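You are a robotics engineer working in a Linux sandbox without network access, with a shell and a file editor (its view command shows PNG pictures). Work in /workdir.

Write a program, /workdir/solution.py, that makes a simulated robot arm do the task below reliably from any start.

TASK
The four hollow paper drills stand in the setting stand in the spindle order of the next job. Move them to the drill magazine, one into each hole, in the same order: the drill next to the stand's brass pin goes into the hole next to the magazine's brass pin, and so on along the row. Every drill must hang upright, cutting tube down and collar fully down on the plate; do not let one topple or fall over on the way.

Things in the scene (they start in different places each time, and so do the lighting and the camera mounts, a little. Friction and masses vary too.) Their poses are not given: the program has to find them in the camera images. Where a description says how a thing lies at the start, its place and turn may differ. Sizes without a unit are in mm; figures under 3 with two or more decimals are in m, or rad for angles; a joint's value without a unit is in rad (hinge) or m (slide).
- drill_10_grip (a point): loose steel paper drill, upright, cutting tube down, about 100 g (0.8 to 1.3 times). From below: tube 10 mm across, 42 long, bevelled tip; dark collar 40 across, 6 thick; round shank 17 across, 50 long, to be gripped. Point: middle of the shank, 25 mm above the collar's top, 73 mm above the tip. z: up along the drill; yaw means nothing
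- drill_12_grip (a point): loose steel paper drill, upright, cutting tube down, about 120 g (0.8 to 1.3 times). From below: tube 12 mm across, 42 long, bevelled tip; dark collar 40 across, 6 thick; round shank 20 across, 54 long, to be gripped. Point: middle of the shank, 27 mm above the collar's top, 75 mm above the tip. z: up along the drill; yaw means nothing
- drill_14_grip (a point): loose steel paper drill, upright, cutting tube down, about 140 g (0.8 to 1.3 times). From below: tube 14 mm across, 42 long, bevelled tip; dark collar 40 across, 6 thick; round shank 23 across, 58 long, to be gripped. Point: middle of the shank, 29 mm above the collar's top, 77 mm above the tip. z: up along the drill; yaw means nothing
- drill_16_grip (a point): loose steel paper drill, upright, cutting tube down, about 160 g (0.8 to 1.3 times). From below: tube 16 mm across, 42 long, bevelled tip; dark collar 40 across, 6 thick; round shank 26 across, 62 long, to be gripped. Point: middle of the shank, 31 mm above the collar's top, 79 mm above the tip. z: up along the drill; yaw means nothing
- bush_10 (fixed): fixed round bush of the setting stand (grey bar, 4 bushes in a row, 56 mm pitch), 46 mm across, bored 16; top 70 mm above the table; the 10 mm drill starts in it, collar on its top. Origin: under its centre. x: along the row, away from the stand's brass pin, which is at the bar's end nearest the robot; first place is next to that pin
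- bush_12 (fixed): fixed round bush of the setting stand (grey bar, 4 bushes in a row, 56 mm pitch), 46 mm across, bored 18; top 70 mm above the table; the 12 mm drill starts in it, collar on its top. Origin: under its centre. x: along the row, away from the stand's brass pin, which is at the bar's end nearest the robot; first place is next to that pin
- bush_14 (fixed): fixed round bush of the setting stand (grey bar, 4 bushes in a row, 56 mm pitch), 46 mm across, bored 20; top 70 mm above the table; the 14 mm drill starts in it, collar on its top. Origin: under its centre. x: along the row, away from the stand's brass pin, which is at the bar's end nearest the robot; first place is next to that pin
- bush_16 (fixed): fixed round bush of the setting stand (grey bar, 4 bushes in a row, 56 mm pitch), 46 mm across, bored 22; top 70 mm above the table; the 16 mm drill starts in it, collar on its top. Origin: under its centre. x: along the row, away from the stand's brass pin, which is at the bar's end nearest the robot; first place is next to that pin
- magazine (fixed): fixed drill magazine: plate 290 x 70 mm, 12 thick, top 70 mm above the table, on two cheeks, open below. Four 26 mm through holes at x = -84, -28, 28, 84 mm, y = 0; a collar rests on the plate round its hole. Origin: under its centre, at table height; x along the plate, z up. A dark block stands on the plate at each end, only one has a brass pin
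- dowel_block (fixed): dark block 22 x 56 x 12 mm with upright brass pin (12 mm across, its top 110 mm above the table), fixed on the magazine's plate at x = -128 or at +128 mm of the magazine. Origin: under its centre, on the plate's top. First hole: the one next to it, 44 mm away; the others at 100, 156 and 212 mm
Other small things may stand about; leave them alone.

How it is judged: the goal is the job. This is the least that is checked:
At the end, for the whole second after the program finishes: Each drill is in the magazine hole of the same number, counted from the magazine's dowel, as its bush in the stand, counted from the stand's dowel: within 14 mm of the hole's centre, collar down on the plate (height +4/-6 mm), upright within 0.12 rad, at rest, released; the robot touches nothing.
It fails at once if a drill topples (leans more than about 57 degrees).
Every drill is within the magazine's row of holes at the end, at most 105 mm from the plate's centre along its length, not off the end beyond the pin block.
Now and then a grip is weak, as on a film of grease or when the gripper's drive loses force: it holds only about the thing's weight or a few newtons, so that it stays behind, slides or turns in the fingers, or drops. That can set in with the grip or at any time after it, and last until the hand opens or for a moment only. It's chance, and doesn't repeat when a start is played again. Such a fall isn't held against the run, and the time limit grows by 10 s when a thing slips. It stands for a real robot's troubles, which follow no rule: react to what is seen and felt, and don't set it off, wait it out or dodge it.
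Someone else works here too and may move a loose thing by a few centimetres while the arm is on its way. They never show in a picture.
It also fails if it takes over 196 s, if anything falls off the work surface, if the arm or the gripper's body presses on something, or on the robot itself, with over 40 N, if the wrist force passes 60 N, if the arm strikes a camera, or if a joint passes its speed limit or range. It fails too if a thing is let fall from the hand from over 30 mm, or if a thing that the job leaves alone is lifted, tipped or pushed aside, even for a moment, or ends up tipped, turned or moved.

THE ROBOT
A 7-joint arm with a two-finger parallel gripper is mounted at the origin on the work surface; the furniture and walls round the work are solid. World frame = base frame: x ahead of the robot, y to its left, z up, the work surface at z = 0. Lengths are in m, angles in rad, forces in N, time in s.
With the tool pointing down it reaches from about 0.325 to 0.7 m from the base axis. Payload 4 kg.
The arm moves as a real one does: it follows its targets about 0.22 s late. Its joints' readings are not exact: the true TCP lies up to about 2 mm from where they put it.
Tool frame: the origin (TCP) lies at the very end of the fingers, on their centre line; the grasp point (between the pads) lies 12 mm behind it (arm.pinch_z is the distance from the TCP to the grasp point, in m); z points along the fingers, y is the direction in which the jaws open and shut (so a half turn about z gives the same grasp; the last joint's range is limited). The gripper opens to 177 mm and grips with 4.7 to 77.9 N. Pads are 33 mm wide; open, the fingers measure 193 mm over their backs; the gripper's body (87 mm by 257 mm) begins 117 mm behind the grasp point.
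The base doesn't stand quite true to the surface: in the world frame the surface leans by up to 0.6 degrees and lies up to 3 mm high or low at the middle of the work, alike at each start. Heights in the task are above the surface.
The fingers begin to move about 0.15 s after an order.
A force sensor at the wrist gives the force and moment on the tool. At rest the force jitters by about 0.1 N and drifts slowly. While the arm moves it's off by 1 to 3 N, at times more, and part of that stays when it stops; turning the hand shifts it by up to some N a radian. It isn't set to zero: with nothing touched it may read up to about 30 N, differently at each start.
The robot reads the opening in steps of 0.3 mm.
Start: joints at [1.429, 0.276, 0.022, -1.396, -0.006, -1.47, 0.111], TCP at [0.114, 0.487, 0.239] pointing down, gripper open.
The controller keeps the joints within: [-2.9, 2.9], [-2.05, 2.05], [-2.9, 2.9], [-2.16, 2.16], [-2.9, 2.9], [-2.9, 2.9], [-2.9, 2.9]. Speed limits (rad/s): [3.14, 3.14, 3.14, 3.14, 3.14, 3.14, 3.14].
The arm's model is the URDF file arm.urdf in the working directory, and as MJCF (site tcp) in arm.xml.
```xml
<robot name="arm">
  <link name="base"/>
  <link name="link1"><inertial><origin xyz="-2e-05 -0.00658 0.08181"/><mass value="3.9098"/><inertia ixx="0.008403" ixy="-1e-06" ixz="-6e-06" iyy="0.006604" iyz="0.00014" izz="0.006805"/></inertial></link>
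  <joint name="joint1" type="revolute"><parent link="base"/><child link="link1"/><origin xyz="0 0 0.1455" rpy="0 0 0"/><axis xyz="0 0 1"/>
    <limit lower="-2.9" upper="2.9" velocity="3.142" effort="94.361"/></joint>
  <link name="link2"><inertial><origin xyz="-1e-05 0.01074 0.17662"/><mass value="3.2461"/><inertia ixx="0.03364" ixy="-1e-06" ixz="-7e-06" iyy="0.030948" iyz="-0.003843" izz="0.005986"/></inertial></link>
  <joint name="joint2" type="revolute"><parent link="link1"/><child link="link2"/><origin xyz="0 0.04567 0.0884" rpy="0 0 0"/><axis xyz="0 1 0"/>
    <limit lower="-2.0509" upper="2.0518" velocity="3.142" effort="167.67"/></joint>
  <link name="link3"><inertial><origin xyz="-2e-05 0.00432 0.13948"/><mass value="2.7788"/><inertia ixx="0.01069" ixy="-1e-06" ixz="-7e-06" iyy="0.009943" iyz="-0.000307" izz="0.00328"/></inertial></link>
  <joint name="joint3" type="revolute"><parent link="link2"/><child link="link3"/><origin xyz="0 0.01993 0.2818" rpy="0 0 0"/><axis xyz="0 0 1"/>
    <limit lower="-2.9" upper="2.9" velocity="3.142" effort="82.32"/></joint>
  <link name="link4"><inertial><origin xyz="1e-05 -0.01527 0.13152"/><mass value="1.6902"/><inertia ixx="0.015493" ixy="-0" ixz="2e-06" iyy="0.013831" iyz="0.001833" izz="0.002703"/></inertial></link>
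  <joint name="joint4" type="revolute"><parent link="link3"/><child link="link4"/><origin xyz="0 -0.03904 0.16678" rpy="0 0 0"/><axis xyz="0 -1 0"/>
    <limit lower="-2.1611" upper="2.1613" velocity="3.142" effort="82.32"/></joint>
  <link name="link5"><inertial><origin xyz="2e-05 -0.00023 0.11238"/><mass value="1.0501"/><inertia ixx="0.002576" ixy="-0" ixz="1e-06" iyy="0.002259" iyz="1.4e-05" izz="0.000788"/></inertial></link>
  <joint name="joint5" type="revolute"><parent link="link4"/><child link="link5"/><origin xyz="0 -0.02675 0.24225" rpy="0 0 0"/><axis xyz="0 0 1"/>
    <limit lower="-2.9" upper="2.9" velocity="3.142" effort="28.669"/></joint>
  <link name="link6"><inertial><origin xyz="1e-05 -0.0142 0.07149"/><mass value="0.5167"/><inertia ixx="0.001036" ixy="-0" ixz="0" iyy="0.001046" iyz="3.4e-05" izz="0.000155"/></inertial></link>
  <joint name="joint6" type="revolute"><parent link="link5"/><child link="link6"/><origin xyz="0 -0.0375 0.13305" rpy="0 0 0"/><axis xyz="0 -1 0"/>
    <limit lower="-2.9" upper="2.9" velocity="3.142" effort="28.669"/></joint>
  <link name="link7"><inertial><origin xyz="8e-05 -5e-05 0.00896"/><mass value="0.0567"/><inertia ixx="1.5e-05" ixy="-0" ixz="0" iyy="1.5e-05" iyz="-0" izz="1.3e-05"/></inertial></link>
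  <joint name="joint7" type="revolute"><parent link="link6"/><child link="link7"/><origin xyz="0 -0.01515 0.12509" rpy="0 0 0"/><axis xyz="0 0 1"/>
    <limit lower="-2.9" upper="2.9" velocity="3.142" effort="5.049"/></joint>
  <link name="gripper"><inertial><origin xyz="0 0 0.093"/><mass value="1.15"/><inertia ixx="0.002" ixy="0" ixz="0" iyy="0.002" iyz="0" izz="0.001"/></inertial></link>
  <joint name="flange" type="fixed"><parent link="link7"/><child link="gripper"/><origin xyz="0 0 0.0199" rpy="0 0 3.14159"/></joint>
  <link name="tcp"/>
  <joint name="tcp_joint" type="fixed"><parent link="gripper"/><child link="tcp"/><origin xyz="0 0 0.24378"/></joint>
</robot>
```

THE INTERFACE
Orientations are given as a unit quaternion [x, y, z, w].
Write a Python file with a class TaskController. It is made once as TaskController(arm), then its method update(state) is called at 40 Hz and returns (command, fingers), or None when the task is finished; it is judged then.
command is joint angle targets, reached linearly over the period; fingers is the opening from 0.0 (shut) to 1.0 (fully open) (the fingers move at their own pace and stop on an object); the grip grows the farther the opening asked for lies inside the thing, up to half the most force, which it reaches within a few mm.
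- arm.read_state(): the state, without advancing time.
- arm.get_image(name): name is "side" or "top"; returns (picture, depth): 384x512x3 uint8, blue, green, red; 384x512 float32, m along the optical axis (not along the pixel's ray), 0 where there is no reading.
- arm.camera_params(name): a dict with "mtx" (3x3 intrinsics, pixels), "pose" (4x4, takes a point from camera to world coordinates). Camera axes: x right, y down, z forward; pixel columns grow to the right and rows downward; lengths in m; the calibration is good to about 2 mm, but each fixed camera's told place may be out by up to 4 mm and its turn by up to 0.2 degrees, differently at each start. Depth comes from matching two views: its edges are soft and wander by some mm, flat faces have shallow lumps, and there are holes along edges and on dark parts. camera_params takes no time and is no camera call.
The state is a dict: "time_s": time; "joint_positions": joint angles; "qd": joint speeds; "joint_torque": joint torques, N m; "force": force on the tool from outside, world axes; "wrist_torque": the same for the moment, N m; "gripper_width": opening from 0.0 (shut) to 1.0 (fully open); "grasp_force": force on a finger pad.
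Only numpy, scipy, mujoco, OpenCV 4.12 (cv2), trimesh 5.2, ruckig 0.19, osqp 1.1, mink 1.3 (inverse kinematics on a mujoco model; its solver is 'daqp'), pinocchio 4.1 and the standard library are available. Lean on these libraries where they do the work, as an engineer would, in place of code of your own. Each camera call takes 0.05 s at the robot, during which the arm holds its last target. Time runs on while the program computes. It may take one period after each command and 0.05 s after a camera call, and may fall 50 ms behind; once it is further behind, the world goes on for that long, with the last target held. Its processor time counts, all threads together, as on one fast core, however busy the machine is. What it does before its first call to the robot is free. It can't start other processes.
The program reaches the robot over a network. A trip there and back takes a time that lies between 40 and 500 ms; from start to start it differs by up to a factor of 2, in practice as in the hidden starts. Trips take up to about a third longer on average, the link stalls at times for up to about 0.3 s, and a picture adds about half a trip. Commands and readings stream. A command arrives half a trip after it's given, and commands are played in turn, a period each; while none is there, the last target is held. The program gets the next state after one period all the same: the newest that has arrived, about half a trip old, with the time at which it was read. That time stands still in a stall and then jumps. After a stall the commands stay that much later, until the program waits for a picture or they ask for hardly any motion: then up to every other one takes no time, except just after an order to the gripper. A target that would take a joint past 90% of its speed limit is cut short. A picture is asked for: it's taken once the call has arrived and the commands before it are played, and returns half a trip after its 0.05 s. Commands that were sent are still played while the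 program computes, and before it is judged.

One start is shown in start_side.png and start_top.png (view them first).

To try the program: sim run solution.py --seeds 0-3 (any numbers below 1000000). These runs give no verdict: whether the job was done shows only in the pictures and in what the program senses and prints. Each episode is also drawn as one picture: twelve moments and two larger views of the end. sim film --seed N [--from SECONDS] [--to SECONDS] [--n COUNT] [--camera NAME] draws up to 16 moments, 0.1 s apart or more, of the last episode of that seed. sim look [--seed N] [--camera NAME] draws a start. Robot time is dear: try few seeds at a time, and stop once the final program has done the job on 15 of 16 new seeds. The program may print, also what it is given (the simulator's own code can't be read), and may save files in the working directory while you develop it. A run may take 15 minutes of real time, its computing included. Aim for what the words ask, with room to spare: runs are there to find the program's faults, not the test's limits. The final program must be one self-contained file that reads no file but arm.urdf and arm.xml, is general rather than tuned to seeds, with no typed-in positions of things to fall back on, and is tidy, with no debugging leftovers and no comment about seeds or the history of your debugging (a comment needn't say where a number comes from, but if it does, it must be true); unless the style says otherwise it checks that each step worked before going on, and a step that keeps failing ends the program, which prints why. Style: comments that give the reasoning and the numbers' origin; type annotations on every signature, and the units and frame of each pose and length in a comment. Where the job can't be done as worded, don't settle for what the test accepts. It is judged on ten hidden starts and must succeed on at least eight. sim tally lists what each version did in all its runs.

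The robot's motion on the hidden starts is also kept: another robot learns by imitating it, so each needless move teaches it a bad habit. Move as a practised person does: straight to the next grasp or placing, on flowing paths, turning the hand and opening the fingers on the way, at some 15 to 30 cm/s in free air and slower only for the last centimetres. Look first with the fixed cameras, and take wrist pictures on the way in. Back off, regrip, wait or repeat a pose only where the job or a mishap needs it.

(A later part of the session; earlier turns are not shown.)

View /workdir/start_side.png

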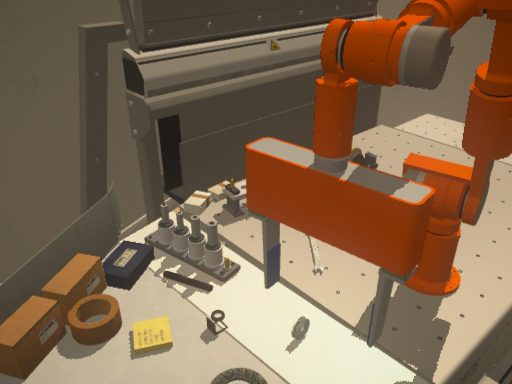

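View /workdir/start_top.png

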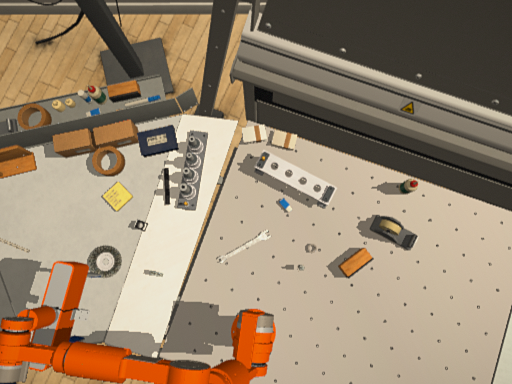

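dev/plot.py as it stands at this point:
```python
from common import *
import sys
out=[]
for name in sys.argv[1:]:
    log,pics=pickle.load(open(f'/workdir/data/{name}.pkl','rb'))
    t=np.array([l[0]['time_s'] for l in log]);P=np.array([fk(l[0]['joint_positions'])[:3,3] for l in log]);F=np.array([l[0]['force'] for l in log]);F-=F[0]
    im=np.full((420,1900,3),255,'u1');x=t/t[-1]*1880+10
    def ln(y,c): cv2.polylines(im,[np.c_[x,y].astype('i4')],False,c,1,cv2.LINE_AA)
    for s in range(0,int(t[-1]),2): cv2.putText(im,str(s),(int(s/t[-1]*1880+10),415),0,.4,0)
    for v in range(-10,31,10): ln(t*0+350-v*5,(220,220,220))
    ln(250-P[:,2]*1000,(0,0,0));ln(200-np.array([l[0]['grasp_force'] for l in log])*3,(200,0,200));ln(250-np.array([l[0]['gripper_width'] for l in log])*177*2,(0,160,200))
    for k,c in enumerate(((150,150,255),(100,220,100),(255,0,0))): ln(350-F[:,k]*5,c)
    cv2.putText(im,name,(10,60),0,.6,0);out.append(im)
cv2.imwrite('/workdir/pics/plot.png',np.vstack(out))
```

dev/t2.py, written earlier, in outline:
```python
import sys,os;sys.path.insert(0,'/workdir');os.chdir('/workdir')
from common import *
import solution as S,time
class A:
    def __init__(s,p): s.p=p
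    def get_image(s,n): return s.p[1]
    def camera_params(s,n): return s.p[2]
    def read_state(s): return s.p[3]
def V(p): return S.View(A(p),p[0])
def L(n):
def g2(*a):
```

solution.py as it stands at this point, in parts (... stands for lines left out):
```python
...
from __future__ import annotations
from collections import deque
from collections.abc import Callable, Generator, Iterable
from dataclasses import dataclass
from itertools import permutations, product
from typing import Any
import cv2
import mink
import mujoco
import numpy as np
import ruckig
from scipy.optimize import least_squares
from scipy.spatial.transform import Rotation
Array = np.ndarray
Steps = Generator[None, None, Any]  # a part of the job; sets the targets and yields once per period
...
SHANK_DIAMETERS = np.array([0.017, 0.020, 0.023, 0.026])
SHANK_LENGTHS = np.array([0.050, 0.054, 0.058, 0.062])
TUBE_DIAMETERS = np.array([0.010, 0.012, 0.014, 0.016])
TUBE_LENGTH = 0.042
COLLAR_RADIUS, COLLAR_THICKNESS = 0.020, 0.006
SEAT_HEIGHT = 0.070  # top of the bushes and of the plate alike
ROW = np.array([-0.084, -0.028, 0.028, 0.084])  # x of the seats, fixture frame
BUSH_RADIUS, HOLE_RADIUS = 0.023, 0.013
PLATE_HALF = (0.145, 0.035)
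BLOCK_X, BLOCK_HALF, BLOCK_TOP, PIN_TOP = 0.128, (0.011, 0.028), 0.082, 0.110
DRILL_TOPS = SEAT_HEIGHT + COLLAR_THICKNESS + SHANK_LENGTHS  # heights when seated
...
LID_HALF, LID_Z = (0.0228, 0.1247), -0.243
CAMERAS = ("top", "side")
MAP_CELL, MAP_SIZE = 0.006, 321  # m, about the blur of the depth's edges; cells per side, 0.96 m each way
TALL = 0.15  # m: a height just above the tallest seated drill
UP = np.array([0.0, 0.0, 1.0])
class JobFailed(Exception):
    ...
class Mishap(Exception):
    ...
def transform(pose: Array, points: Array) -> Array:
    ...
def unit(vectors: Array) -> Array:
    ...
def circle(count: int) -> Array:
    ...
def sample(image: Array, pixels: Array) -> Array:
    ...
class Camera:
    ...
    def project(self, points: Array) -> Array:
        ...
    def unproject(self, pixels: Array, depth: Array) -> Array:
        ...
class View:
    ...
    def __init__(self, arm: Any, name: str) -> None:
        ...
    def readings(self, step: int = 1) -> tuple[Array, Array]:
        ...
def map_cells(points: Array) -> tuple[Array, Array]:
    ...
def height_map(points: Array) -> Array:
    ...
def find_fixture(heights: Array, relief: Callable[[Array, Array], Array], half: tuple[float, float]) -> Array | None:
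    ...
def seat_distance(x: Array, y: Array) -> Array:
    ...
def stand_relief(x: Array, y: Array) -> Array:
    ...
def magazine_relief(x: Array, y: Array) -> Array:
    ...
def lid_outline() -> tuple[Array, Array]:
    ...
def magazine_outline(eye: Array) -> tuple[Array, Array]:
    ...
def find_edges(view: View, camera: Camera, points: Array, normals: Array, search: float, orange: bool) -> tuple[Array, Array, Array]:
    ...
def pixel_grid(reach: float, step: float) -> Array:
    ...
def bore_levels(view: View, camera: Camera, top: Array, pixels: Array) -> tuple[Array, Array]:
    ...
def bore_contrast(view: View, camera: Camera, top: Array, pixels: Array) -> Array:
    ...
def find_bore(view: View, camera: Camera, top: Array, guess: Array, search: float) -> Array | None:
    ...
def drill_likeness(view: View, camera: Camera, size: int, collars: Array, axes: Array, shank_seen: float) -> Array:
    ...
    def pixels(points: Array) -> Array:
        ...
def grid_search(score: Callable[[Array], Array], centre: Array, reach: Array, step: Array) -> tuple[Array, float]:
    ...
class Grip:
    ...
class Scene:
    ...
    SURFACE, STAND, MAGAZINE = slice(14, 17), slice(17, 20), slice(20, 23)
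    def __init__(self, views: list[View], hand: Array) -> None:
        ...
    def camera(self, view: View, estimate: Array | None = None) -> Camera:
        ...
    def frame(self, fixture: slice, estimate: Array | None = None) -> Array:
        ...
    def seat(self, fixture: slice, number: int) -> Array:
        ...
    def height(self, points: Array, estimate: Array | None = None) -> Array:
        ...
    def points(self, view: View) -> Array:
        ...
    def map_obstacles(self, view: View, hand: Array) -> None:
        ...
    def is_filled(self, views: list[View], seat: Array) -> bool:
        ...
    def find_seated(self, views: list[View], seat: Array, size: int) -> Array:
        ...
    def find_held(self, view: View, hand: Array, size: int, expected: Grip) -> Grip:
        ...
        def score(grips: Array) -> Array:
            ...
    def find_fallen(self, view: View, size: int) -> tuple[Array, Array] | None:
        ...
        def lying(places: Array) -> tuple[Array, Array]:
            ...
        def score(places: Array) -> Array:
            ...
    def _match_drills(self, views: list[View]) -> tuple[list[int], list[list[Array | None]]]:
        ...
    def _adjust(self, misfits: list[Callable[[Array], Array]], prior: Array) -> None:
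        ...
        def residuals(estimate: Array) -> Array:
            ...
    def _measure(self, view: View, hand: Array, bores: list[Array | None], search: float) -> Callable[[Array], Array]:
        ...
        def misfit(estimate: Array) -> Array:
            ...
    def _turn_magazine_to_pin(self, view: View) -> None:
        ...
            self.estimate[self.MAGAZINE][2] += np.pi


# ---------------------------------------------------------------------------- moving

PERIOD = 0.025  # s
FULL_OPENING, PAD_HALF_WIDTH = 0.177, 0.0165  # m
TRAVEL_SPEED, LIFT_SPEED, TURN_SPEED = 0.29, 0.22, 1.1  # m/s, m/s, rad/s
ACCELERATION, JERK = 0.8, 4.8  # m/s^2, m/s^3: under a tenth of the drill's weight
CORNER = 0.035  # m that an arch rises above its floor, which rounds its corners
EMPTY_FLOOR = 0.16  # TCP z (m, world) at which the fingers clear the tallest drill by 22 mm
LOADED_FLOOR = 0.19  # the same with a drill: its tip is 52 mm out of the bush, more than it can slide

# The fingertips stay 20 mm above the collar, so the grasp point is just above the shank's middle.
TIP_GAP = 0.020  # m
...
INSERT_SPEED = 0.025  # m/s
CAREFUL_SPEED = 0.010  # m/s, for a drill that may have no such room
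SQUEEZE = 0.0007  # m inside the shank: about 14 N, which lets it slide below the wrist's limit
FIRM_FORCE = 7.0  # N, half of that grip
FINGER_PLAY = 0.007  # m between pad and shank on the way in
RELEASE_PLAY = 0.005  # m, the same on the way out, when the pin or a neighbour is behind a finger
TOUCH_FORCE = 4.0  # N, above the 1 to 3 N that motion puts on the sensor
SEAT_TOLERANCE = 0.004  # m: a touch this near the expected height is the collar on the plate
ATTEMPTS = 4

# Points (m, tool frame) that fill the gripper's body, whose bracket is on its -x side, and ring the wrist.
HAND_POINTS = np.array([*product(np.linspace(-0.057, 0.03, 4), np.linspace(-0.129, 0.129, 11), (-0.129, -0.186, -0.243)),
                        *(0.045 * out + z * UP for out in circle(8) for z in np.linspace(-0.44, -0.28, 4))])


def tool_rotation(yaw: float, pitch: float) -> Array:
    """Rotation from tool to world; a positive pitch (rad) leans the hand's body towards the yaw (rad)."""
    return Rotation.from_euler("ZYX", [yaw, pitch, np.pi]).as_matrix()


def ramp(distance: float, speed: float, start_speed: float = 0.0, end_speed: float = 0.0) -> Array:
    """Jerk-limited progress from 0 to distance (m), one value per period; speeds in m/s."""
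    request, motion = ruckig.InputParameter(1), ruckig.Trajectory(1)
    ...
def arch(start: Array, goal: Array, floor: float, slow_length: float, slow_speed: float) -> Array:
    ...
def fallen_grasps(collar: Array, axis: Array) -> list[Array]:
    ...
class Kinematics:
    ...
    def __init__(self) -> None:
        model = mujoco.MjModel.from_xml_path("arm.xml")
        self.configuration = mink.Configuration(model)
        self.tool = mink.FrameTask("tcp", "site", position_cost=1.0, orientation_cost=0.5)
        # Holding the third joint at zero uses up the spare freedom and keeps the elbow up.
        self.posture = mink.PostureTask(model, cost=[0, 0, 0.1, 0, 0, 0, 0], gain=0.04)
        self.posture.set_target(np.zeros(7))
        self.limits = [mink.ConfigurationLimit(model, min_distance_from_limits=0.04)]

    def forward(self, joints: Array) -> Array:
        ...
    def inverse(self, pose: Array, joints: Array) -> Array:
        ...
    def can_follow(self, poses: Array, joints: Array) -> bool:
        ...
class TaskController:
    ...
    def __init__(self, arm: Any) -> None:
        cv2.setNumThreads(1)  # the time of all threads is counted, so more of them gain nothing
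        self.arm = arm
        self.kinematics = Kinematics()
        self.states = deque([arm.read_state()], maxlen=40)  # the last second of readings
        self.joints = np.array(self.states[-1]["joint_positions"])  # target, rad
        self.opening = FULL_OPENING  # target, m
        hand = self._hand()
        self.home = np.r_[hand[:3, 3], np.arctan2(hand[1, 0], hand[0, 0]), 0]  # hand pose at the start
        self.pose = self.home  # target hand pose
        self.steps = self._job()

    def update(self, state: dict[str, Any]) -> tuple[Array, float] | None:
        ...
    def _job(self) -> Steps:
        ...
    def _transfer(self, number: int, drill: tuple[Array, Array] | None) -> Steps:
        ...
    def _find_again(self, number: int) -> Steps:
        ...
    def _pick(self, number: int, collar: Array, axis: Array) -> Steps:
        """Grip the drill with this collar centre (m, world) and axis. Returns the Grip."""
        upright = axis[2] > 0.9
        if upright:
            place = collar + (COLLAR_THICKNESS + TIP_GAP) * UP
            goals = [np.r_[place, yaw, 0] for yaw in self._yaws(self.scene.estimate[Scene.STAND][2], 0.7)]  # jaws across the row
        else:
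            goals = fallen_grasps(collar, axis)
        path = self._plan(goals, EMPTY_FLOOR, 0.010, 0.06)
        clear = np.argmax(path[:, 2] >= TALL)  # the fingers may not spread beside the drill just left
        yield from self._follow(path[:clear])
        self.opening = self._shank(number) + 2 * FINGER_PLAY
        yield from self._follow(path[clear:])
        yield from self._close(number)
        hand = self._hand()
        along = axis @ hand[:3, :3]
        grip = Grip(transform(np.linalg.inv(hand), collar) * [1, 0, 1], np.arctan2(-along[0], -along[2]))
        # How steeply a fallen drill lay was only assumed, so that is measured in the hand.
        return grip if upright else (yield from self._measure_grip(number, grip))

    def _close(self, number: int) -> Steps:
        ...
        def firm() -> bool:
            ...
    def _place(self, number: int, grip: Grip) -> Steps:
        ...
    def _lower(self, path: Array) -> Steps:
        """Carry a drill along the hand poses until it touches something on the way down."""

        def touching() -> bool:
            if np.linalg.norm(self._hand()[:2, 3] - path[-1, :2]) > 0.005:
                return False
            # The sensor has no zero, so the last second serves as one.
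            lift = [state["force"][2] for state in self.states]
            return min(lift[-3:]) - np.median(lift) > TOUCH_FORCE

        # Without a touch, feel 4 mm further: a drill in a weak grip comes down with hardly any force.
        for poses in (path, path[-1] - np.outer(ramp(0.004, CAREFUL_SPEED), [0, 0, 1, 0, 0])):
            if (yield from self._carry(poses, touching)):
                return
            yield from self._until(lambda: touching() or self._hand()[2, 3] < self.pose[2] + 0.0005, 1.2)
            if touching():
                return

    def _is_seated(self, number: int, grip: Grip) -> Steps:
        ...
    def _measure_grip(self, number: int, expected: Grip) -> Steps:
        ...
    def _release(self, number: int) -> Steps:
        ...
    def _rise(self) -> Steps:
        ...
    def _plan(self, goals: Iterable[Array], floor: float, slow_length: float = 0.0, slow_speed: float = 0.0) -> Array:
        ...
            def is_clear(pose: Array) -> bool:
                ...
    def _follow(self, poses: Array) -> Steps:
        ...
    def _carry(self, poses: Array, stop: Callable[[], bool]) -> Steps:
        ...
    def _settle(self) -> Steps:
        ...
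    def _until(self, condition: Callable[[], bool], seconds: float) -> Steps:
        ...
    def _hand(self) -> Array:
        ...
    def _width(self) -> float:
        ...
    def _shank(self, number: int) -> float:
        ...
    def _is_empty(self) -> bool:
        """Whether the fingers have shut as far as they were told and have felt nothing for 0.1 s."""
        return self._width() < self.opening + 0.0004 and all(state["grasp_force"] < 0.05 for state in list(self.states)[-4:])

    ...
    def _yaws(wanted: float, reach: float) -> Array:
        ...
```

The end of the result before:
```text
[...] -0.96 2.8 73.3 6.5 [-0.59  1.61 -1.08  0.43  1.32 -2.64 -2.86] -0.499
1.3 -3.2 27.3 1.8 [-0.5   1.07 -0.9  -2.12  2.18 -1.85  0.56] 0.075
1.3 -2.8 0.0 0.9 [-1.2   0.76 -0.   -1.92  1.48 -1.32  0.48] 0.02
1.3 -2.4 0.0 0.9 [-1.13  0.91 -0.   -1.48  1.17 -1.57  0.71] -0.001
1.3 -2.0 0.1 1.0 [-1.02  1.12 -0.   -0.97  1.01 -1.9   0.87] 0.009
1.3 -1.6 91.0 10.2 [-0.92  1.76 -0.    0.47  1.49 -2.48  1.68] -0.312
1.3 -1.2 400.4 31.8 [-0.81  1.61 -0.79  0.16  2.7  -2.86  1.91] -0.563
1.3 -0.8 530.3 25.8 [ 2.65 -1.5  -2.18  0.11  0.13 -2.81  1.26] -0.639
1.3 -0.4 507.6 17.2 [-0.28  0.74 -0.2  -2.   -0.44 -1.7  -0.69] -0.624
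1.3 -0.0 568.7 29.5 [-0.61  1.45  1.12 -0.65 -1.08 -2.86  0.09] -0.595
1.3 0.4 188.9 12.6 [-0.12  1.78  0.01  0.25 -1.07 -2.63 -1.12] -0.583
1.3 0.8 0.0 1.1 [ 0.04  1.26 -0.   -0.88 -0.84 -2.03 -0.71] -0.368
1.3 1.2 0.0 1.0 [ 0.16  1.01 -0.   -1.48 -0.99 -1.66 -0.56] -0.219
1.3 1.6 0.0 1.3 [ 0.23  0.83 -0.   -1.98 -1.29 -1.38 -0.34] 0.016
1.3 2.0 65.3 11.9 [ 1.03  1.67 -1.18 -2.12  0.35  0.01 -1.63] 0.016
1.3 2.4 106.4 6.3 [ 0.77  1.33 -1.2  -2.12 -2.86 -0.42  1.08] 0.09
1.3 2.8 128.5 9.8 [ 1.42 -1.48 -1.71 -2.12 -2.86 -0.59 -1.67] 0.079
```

```bash
cd /workdir; python - <<'E'
s=open('solution.py').read()
def rep(a,b,new):
    global s
    i=s.index(a);j=s.index(b,i);s=s[:i]+new+s[j:]
rep('# Points (m, tool frame) that fill','\n\ndef tool_rotation','''# Points (m, tool frame) on the gripper's body, on the bracket at its side and round the wrist,
# with sizes read off the depth pictures.
HAND_POINTS = np.array([*product((-0.03, 0, 0.03), np.linspace(-0.129, 0.129, 11), (-0.129, -0.186, -0.243)),
                        *product((-0.058,), (-0.015, 0.015), (-0.122, -0.165)),
                        *(0.045 * out + z * UP for out in circle(8) for z in np.linspace(-0.44, -0.28, 4))])
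''')
s=s.replace("0.29, 0.22, 1.1 ","0.29, 0.22, 0.9 ").replace("min_distance_from_limits=0.04","min_distance_from_limits=0.03")
open('solution.py','w').write(s)
E
cd dev; OMP_NUM_THREADS=1 python mock.py | tail -n +2; cd ..; cat solution.py dev/wrap.py > dev/try.py; sim run dev/try.py --seeds 2-3
```

```text
All four drills hang in the magazine.
r373425 38.674999999998875 [0.   0.01 0.01 0.02 0.02 0.02 0.02 0.04 0.1  0.83] 0.0003558939999999122 0.7214678919177481
r370172 38.41669999999889 [0.   0.01 0.01 0.02 0.02 0.02 0.02 0.03 0.28 0.74] 0.0003638630000000198 0.7618871601900024
r792846 42.24169999999867 [0.   0.01 0.02 0.02 0.02 0.03 0.03 0.03 0.32 0.78] 0.00038420799999983046 0.9153418557714499
(0.38, 0.05) -180:G(0.0) -150:G(0.0) -120:G(0.0) -90:35/0.2(0.2) -60:45/0.1(0.2) -30:35/0.2(0.2) 0:25/0.2(0.1) 30:25/0.2(0.1) 60:25/0.2(0.2) 90:-25/1.3(0.2) 120:G(0.1) 150:G(0.1)
(0.5, 0.03) -180:G(0.2) -150:-15/-3.0(0.3) -120:-25/1.3(0.1) -90:25/0.2(0.1) -60:25/0.2(0.1) -30:25/0.2(0.1) 0:25/0.2(0.1) 30:45/0.1(0.1) 60:25/0.2(0.1) 90:35/0.2(0.1) 120:-25/1.3(0.1) 150:-15/-3.0(0.2)
(0.6, 0.02) -180:-25/1.3(0.2) -150:-25/1.3(0.1) -120:25/0.2(0.2) -90:G(0.0) -60:G(0.0) -30:G(0.0) 0:G(0.0) 30:G(0.0) 60:L(0.0) 90:-35/1.4(0.1) 120:45/0.1(0.2) 150:-25/1.3(0.2)
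(0.38, -0.2) -180:G(0.0) -150:G(0.0) -120:45/0.1(0.2) -90:35/0.2(0.2) -60:35/0.2(0.2) -30:25/0.2(0.2) 0:25/0.2(0.2) 30:35/0.2(0.2) 60:25/0.2(0.1) 90:G(0.0) 120:G(0.0) 150:G(0.0)
seed 2: ran (41.78 s, 0.52 s of it while the program computed)
  peaks (forces smoothed over 0.04 s; joint_speed as a share of its limit): {'wrist_N': 18.7, 'joint_speed': 0.27}
  printed:
    log r821145
    All four drills hang in the magazine.
seed 3: ran (47.13 s, 0.49 s of it while the program computed)
  peaks (forces smoothed over 0.04 s; joint_speed as a share of its limit): {'wrist_N': 24.51, 'joint_speed': 0.23}
  printed:
    log r370172
    All four drills hang in the magazine.
seed 2 drawn, picture: /workdir/pics/film_21_2.png
seed 3 drawn, picture: /workdir/pics/film_21_3.png
2 run
```

```bash
cd /workdir; sim run dev/try.py --seeds 4-11 | grep -v -E "drawn|printed"; cd dev; python plot.py r821145 r370172 r551813 r926312
```

View /workdir/pics/plot.png

```text
seed 4: ran (43.81 s, 0.56 s of it while the program computed)
  peaks (forces smoothed over 0.04 s; joint_speed as a share of its limit): {'wrist_N': 14.83, 'joint_speed': 0.28}
    log r551813
    All four drills hang in the magazine.
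seed 5: ran (41.3 s, 0.5 s of it while the program computed)
  peaks (forces smoothed over 0.04 s; joint_speed as a share of its limit): {'wrist_N': 15.56, 'joint_speed': 0.26}
    log r926312
    All four drills hang in the magazine.
seed 6: ran (48.98 s, 0.56 s of it while the program computed)
  peaks (forces smoothed over 0.04 s; joint_speed as a share of its limit): {'wrist_N': 21.76, 'joint_speed': 0.29}
    log r792846
    All four drills hang in the magazine.
seed 7: ran (43.1 s, 0.5 s of it while the program computed)
  peaks (forces smoothed over 0.04 s; joint_speed as a share of its limit): {'wrist_N': 10.57, 'joint_speed': 0.31}
    log r556290
    All four drills hang in the magazine.
seed 8: ran (43.06 s, 0.53 s of it while the program computed)
  peaks (forces smoothed over 0.04 s; joint_speed as a share of its limit): {'wrist_N': 11.99, 'joint_speed': 0.21}
    log r819469
    All four drills hang in the magazine.
seed 9: ran (45.63 s, 0.54 s of it while the program computed)
  peaks (forces smoothed over 0.04 s; joint_speed as a share of its limit): {'wrist_N': 9.36, 'joint_speed': 0.22}
    log r560461
    All four drills hang in the magazine.
seed 10: ran (43.5 s, 0.53 s of it while the program computed)
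  peaks (forces smoothed over 0.04 s; joint_speed as a share of its limit): {'wrist_N': 17.66, 'joint_speed': 0.32}
    log r171851
    All four drills hang in the magazine.
seed 11: ran (42.58 s, 0.55 s of it while the program computed)
  peaks (forces smoothed over 0.04 s; joint_speed as a share of its limit): {'wrist_N': 13.48, 'joint_speed': 0.23}
    log r131819
    All four drills hang in the magazine.
8 run
```

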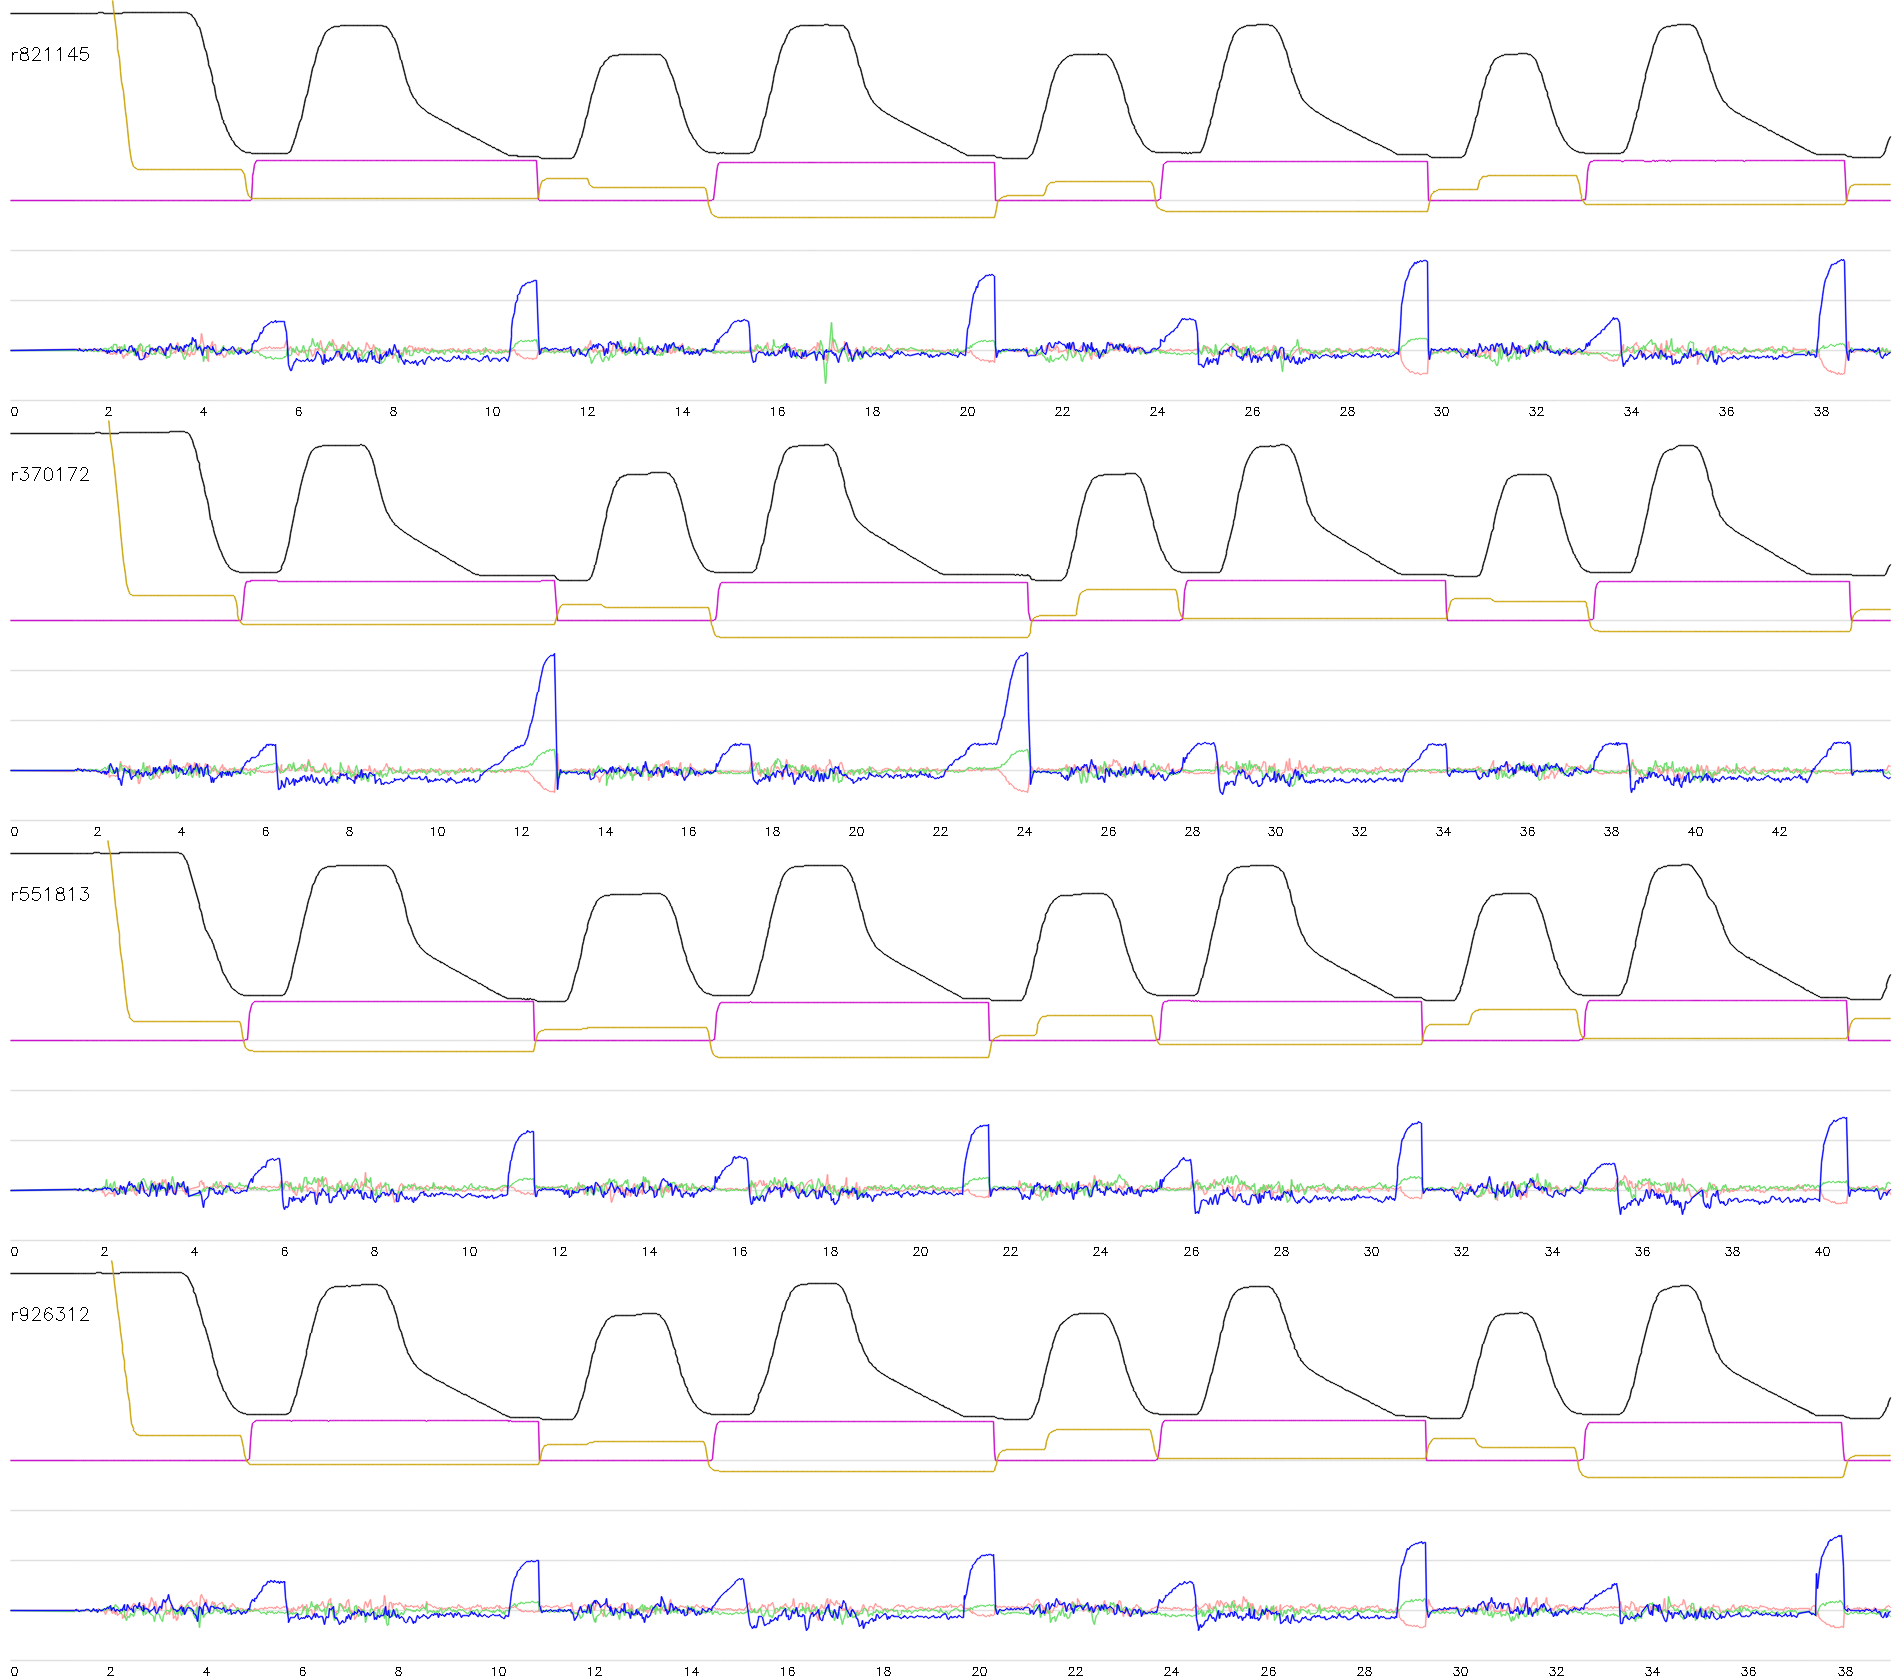

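```bash
cd /workdir; python - <<'E'
s=open('solution.py').read()
def rep(a,b,new):
    global s
    i=s.index(a);j=s.index(b,i);s=s[:i]+new+s[j:]
s=s.replace('''on the way down."""

        def touching''','''on the way down."""
        lift: dict[float, float] = {}  # upward force (N) by time (s), since the hand came over the hole

        def touching''')
rep('            # The sensor has no zero','\n        # Without a touch','''            lift[self.states[-1]["time_s"]] = self.states[-1]["force"][2]
            forces = list(lift.values())
            # The sensor has no zero, so the descent through free air serves as one.
            return min(forces[-3:]) - np.median(forces) > TOUCH_FORCE
''')
s=s.replace("maxlen=40)  # the last second of readings","maxlen=4)  # the last 0.1 s of readings").replace("for state in list(self.states)[-4:])","for state in self.states)")
s=s.replace("# Points (m, tool frame) on the gripper's body, on the bracket at its side and round the wrist,\n# with sizes","# Points (m, tool frame) on the gripper's body, the bracket at its side, the fingers' roots and\n# the wrist, with sizes")
s=s.replace("(-0.122, -0.165)),\n","(-0.122, -0.165)),\n                        *product((-0.017, 0.017), (-0.03, 0.03), (-0.08, -0.105)),\n")
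s=s.replace('''            goals = fallen_grasps(collar, axis)
''','''            fingers = np.outer([-1, 1], [0, self._shank(number) / 2 + 2 * FINGER_PLAY, 0])  # their backs, m, tool frame
            goals = [goal for goal in fallen_grasps(collar, axis)  # with nothing above the depth's noise under a finger
                     if self.scene.heights[map_cells(goal[:3] + fingers @ tool_rotation(*goal[3:]).T)].max() < 0.016]
''')
open('solution.py','w').write(s)
E
cd dev; cat > chk.py <<'E'
from t2 import *
tiles=[]
for n in sys.argv[1:]:
    log,pics,sc=L(n);G=np.array([l[0]['grasp_force'] for l in log]);F=np.array([l[0]['force'] for l in log]);P=np.array([fk(l[0]['joint_positions'])[:3,3] for l in log]);W=np.array([l[0]['gripper_width'] for l in log])*177
    e=np.flatnonzero(np.diff(G>.05));o=[]
    for a,b in zip(e[::2],e[1::2]):
        if b-a<10: continue
        i=np.argmin([np.linalg.norm(P[a]-sc.seat(sc.STAND,k)) for k in range(4)]);j=np.argmin([np.linalg.norm(P[b]-sc.seat(sc.MAGAZINE,k)) for k in range(4)])
        m=np.arange((a+b)//2,b);m=m[(P[m,2]<.142)&(P[m,2]>.1)];f=abs(F[m]-np.median(F[m],0)).max() if len(m) else -1
        o.append(f"{i}>{j} d{W[a+8]-S.SHANK_DIAMETERS[sc.sizes[i]]*1000:.1f} g{G[a+5:b-3].min():.0f} rim{f:.1f} seat{F[b-5,2]-F[b+8,2]:.0f}")
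    print(n,' | '.join(o))
    p=[p for p in pics if p[0]=='side'][-1];u,v=proj(sc.frame(sc.MAGAZINE)[:3,3]+[0,0,.08],p[2]).astype(int)
    t=cv2.resize(p[1][0][v-40:v+35,u-48:u+48],None,fx=5,fy=5,interpolation=cv2.INTER_CUBIC);t=cv2.convertScaleAbs(t,alpha=1.4);cv2.putText(t,n+str(sc.sizes),(5,20),0,.6,(0,255,255));tiles.append(t)
while len(tiles)%4: tiles.append(tiles[0]*0)
cv2.imwrite('pics/ends.png',np.vstack([np.hstack(tiles[i:i+4]) for i in range(0,len(tiles),4)]))
E
python chk.py r821145 r370172 r551813 r926312 r792846 r556290 r819469 r560461 r171851 r131819
cat > inject.py <<'E'

# ---- development only: staged mishaps, one per drill
_Plain=TaskController
class TaskController(_Plain):
    FAULTS=__FAULTS__
    def __init__(s,arm): s.done=set();s.fault=None;s.k=0;super().__init__(arm)
    def _pick(s,number,collar,axis):
        f=None if number in s.done else s.FAULTS[len(s.done)];s.done.add(number);s.fault=None
        print('pick',number+1,f,np.round(collar,4),np.round(axis,2),s.states[-1]['time_s'])
        if f in('tilt','slide'):
            g=np.r_[collar+UP*(.026+.016*(f=='slide')),s.scene.estimate[19],.22*(f=='tilt')]
            s.opening=s._shank(number)+.014
            yield from s._follow(s._plan([g],.16,.01,.06));yield from s._close(number)
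            return Grip(np.array([0,0,.026]),0.)
        g=yield from super()._pick(number,collar,axis);s.fault=f;s.k=0
        return g
    def _measure_grip(s,n,e):
        g=yield from super()._measure_grip(n,e);print('  expected',e,'seen',g);return g
    def update(s,st):
        r=super().update(st);s.k+=1
        if r and s.fault=='drop' and s.pose[1]<.11: s.fault='stay';s.k=12
        if r and s.fault=='stay' and s.k<26: return r[0],r[1]+.002/.177
        return r
E
cd ..; (cat solution.py; sed "s/__FAULTS__/['stay','slide','tilt','drop']/" dev/inject.py; cat dev/wrap.py) > dev/try.py; sim run dev/try.py --seeds 1-1
```

View /workdir/pics/ends.png

```text
r821145 0>0 d-0.3 g12 rim1.0 seat13 | 1>1 d-0.5 g11 rim1.2 seat15 | 2>2 d-0.5 g12 rim0.9 seat18 | 3>3 d-0.3 g11 rim0.9 seat18
r370172 3>3 d-0.3 g13 rim1.1 seat23 | 2>2 d-0.5 g10 rim1.0 seat23 | 1>1 d-0.3 g11 rim0.7 seat5 | 0>0 d-0.3 g6 rim1.6 seat6
r551813 0>0 d-0.5 g12 rim1.1 seat12 | 1>1 d-0.5 g11 rim0.8 seat13 | 2>2 d-0.3 g9 rim1.0 seat13 | 3>3 d-0.3 g4 rim0.9 seat14
r926312 0>0 d-0.3 g12 rim1.4 seat10 | 1>1 d-0.5 g13 rim1.0 seat11 | 2>2 d-0.3 g13 rim1.3 seat13 | 3>3 d-0.5 g10 rim1.1 seat15
r792846 3>3 d-0.5 g9 rim1.5 seat19 | 2>2 d-0.3 g12 rim0.8 seat18 | 1>1 d-0.5 g10 rim1.0 seat20 | 0>0 d-0.3 g9 rim0.9 seat20
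r556290 3>3 d-0.3 g12 rim1.4 seat10 | 2>2 d-0.5 g12 rim1.3 seat11 | 1>1 d-0.3 g12 rim0.9 seat11 | 0>0 d-0.5 g12 rim0.9 seat10
r819469 0>0 d-0.5 g9 rim0.9 seat8 | 1>1 d-0.3 g12 rim1.0 seat8 | 2>2 d-0.5 g11 rim0.9 seat10 | 3>3 d-0.3 g2 rim1.0 seat12
r560461 0>0 d-0.3 g10 rim1.2 seat8 | 1>1 d-0.5 g13 rim0.9 seat8 | 2>2 d-0.3 g12 rim1.0 seat8 | 3>3 d-0.5 g12 rim1.4 seat9
r171851 3>3 d-0.3 g0 rim1.2 seat15 | 2>2 d-0.5 g10 rim0.9 seat17 | 1>1 d-0.3 g12 rim0.9 seat17 | 0>0 d-0.5 g11 rim1.0 seat16
r131819 0>3 d-0.6 g0 rim-1.0 seat0 | 0>0 d-0.6 g0 rim0.9 seat9 | 1>1 d-0.3 g2 rim0.8 seat9 | 2>2 d-0.5 g10 rim0.8 seat11 | 3>3 d2.1 g13 rim1.2 seat13
seed 1: ran (65.98 s, 1.45 s of it while the program computed)
  peaks (forces smoothed over 0.04 s; joint_speed as a share of its limit): {'wrist_N': 27.03, 'joint_speed': 0.25}
  printed:
    pick 4 stay [0.6017 0.2497 0.0698] [0. 0. 1.] 0.0
    log r373425
    Drill 4 slipped out of the fingers; looking for it.
    pick 4 None [0.602  0.2491 0.0698] [0. 0. 1.] 7.6
    pick 3 slide [0.5457 0.251  0.0697] [0. 0. 1.] 17.65
    Drill 3 slid in the fingers, but its tube is in the hole.
    pick 2 tilt [0.4897 0.2523 0.0696] [0. 0. 1.] 29.275
    Drill 2 did not go into its hole; measuring it in the hand.
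      expected Grip(collar=array([0.   , 0.   , 0.026]), pitch=0.0) seen Grip(collar=array([0.00333333, 0.        , 0.016     ]), pitch=np.float64(0.3422222222222232))
    pick 1 drop [0.4338 0.2536 0.0694] [0. 0. 1.] 49.6
    Drill 1 slipped out of the fingers; looking for it.
    pick 1 None [0.4484 0.082  0.0184] [ 0.15 -0.96 -0.22] 62.8083
    Stopped: the hand has no clear way, within reach, to where it is needed.
seed 1 drawn, picture: /workdir/pics/film_30_1.png
1 run
```

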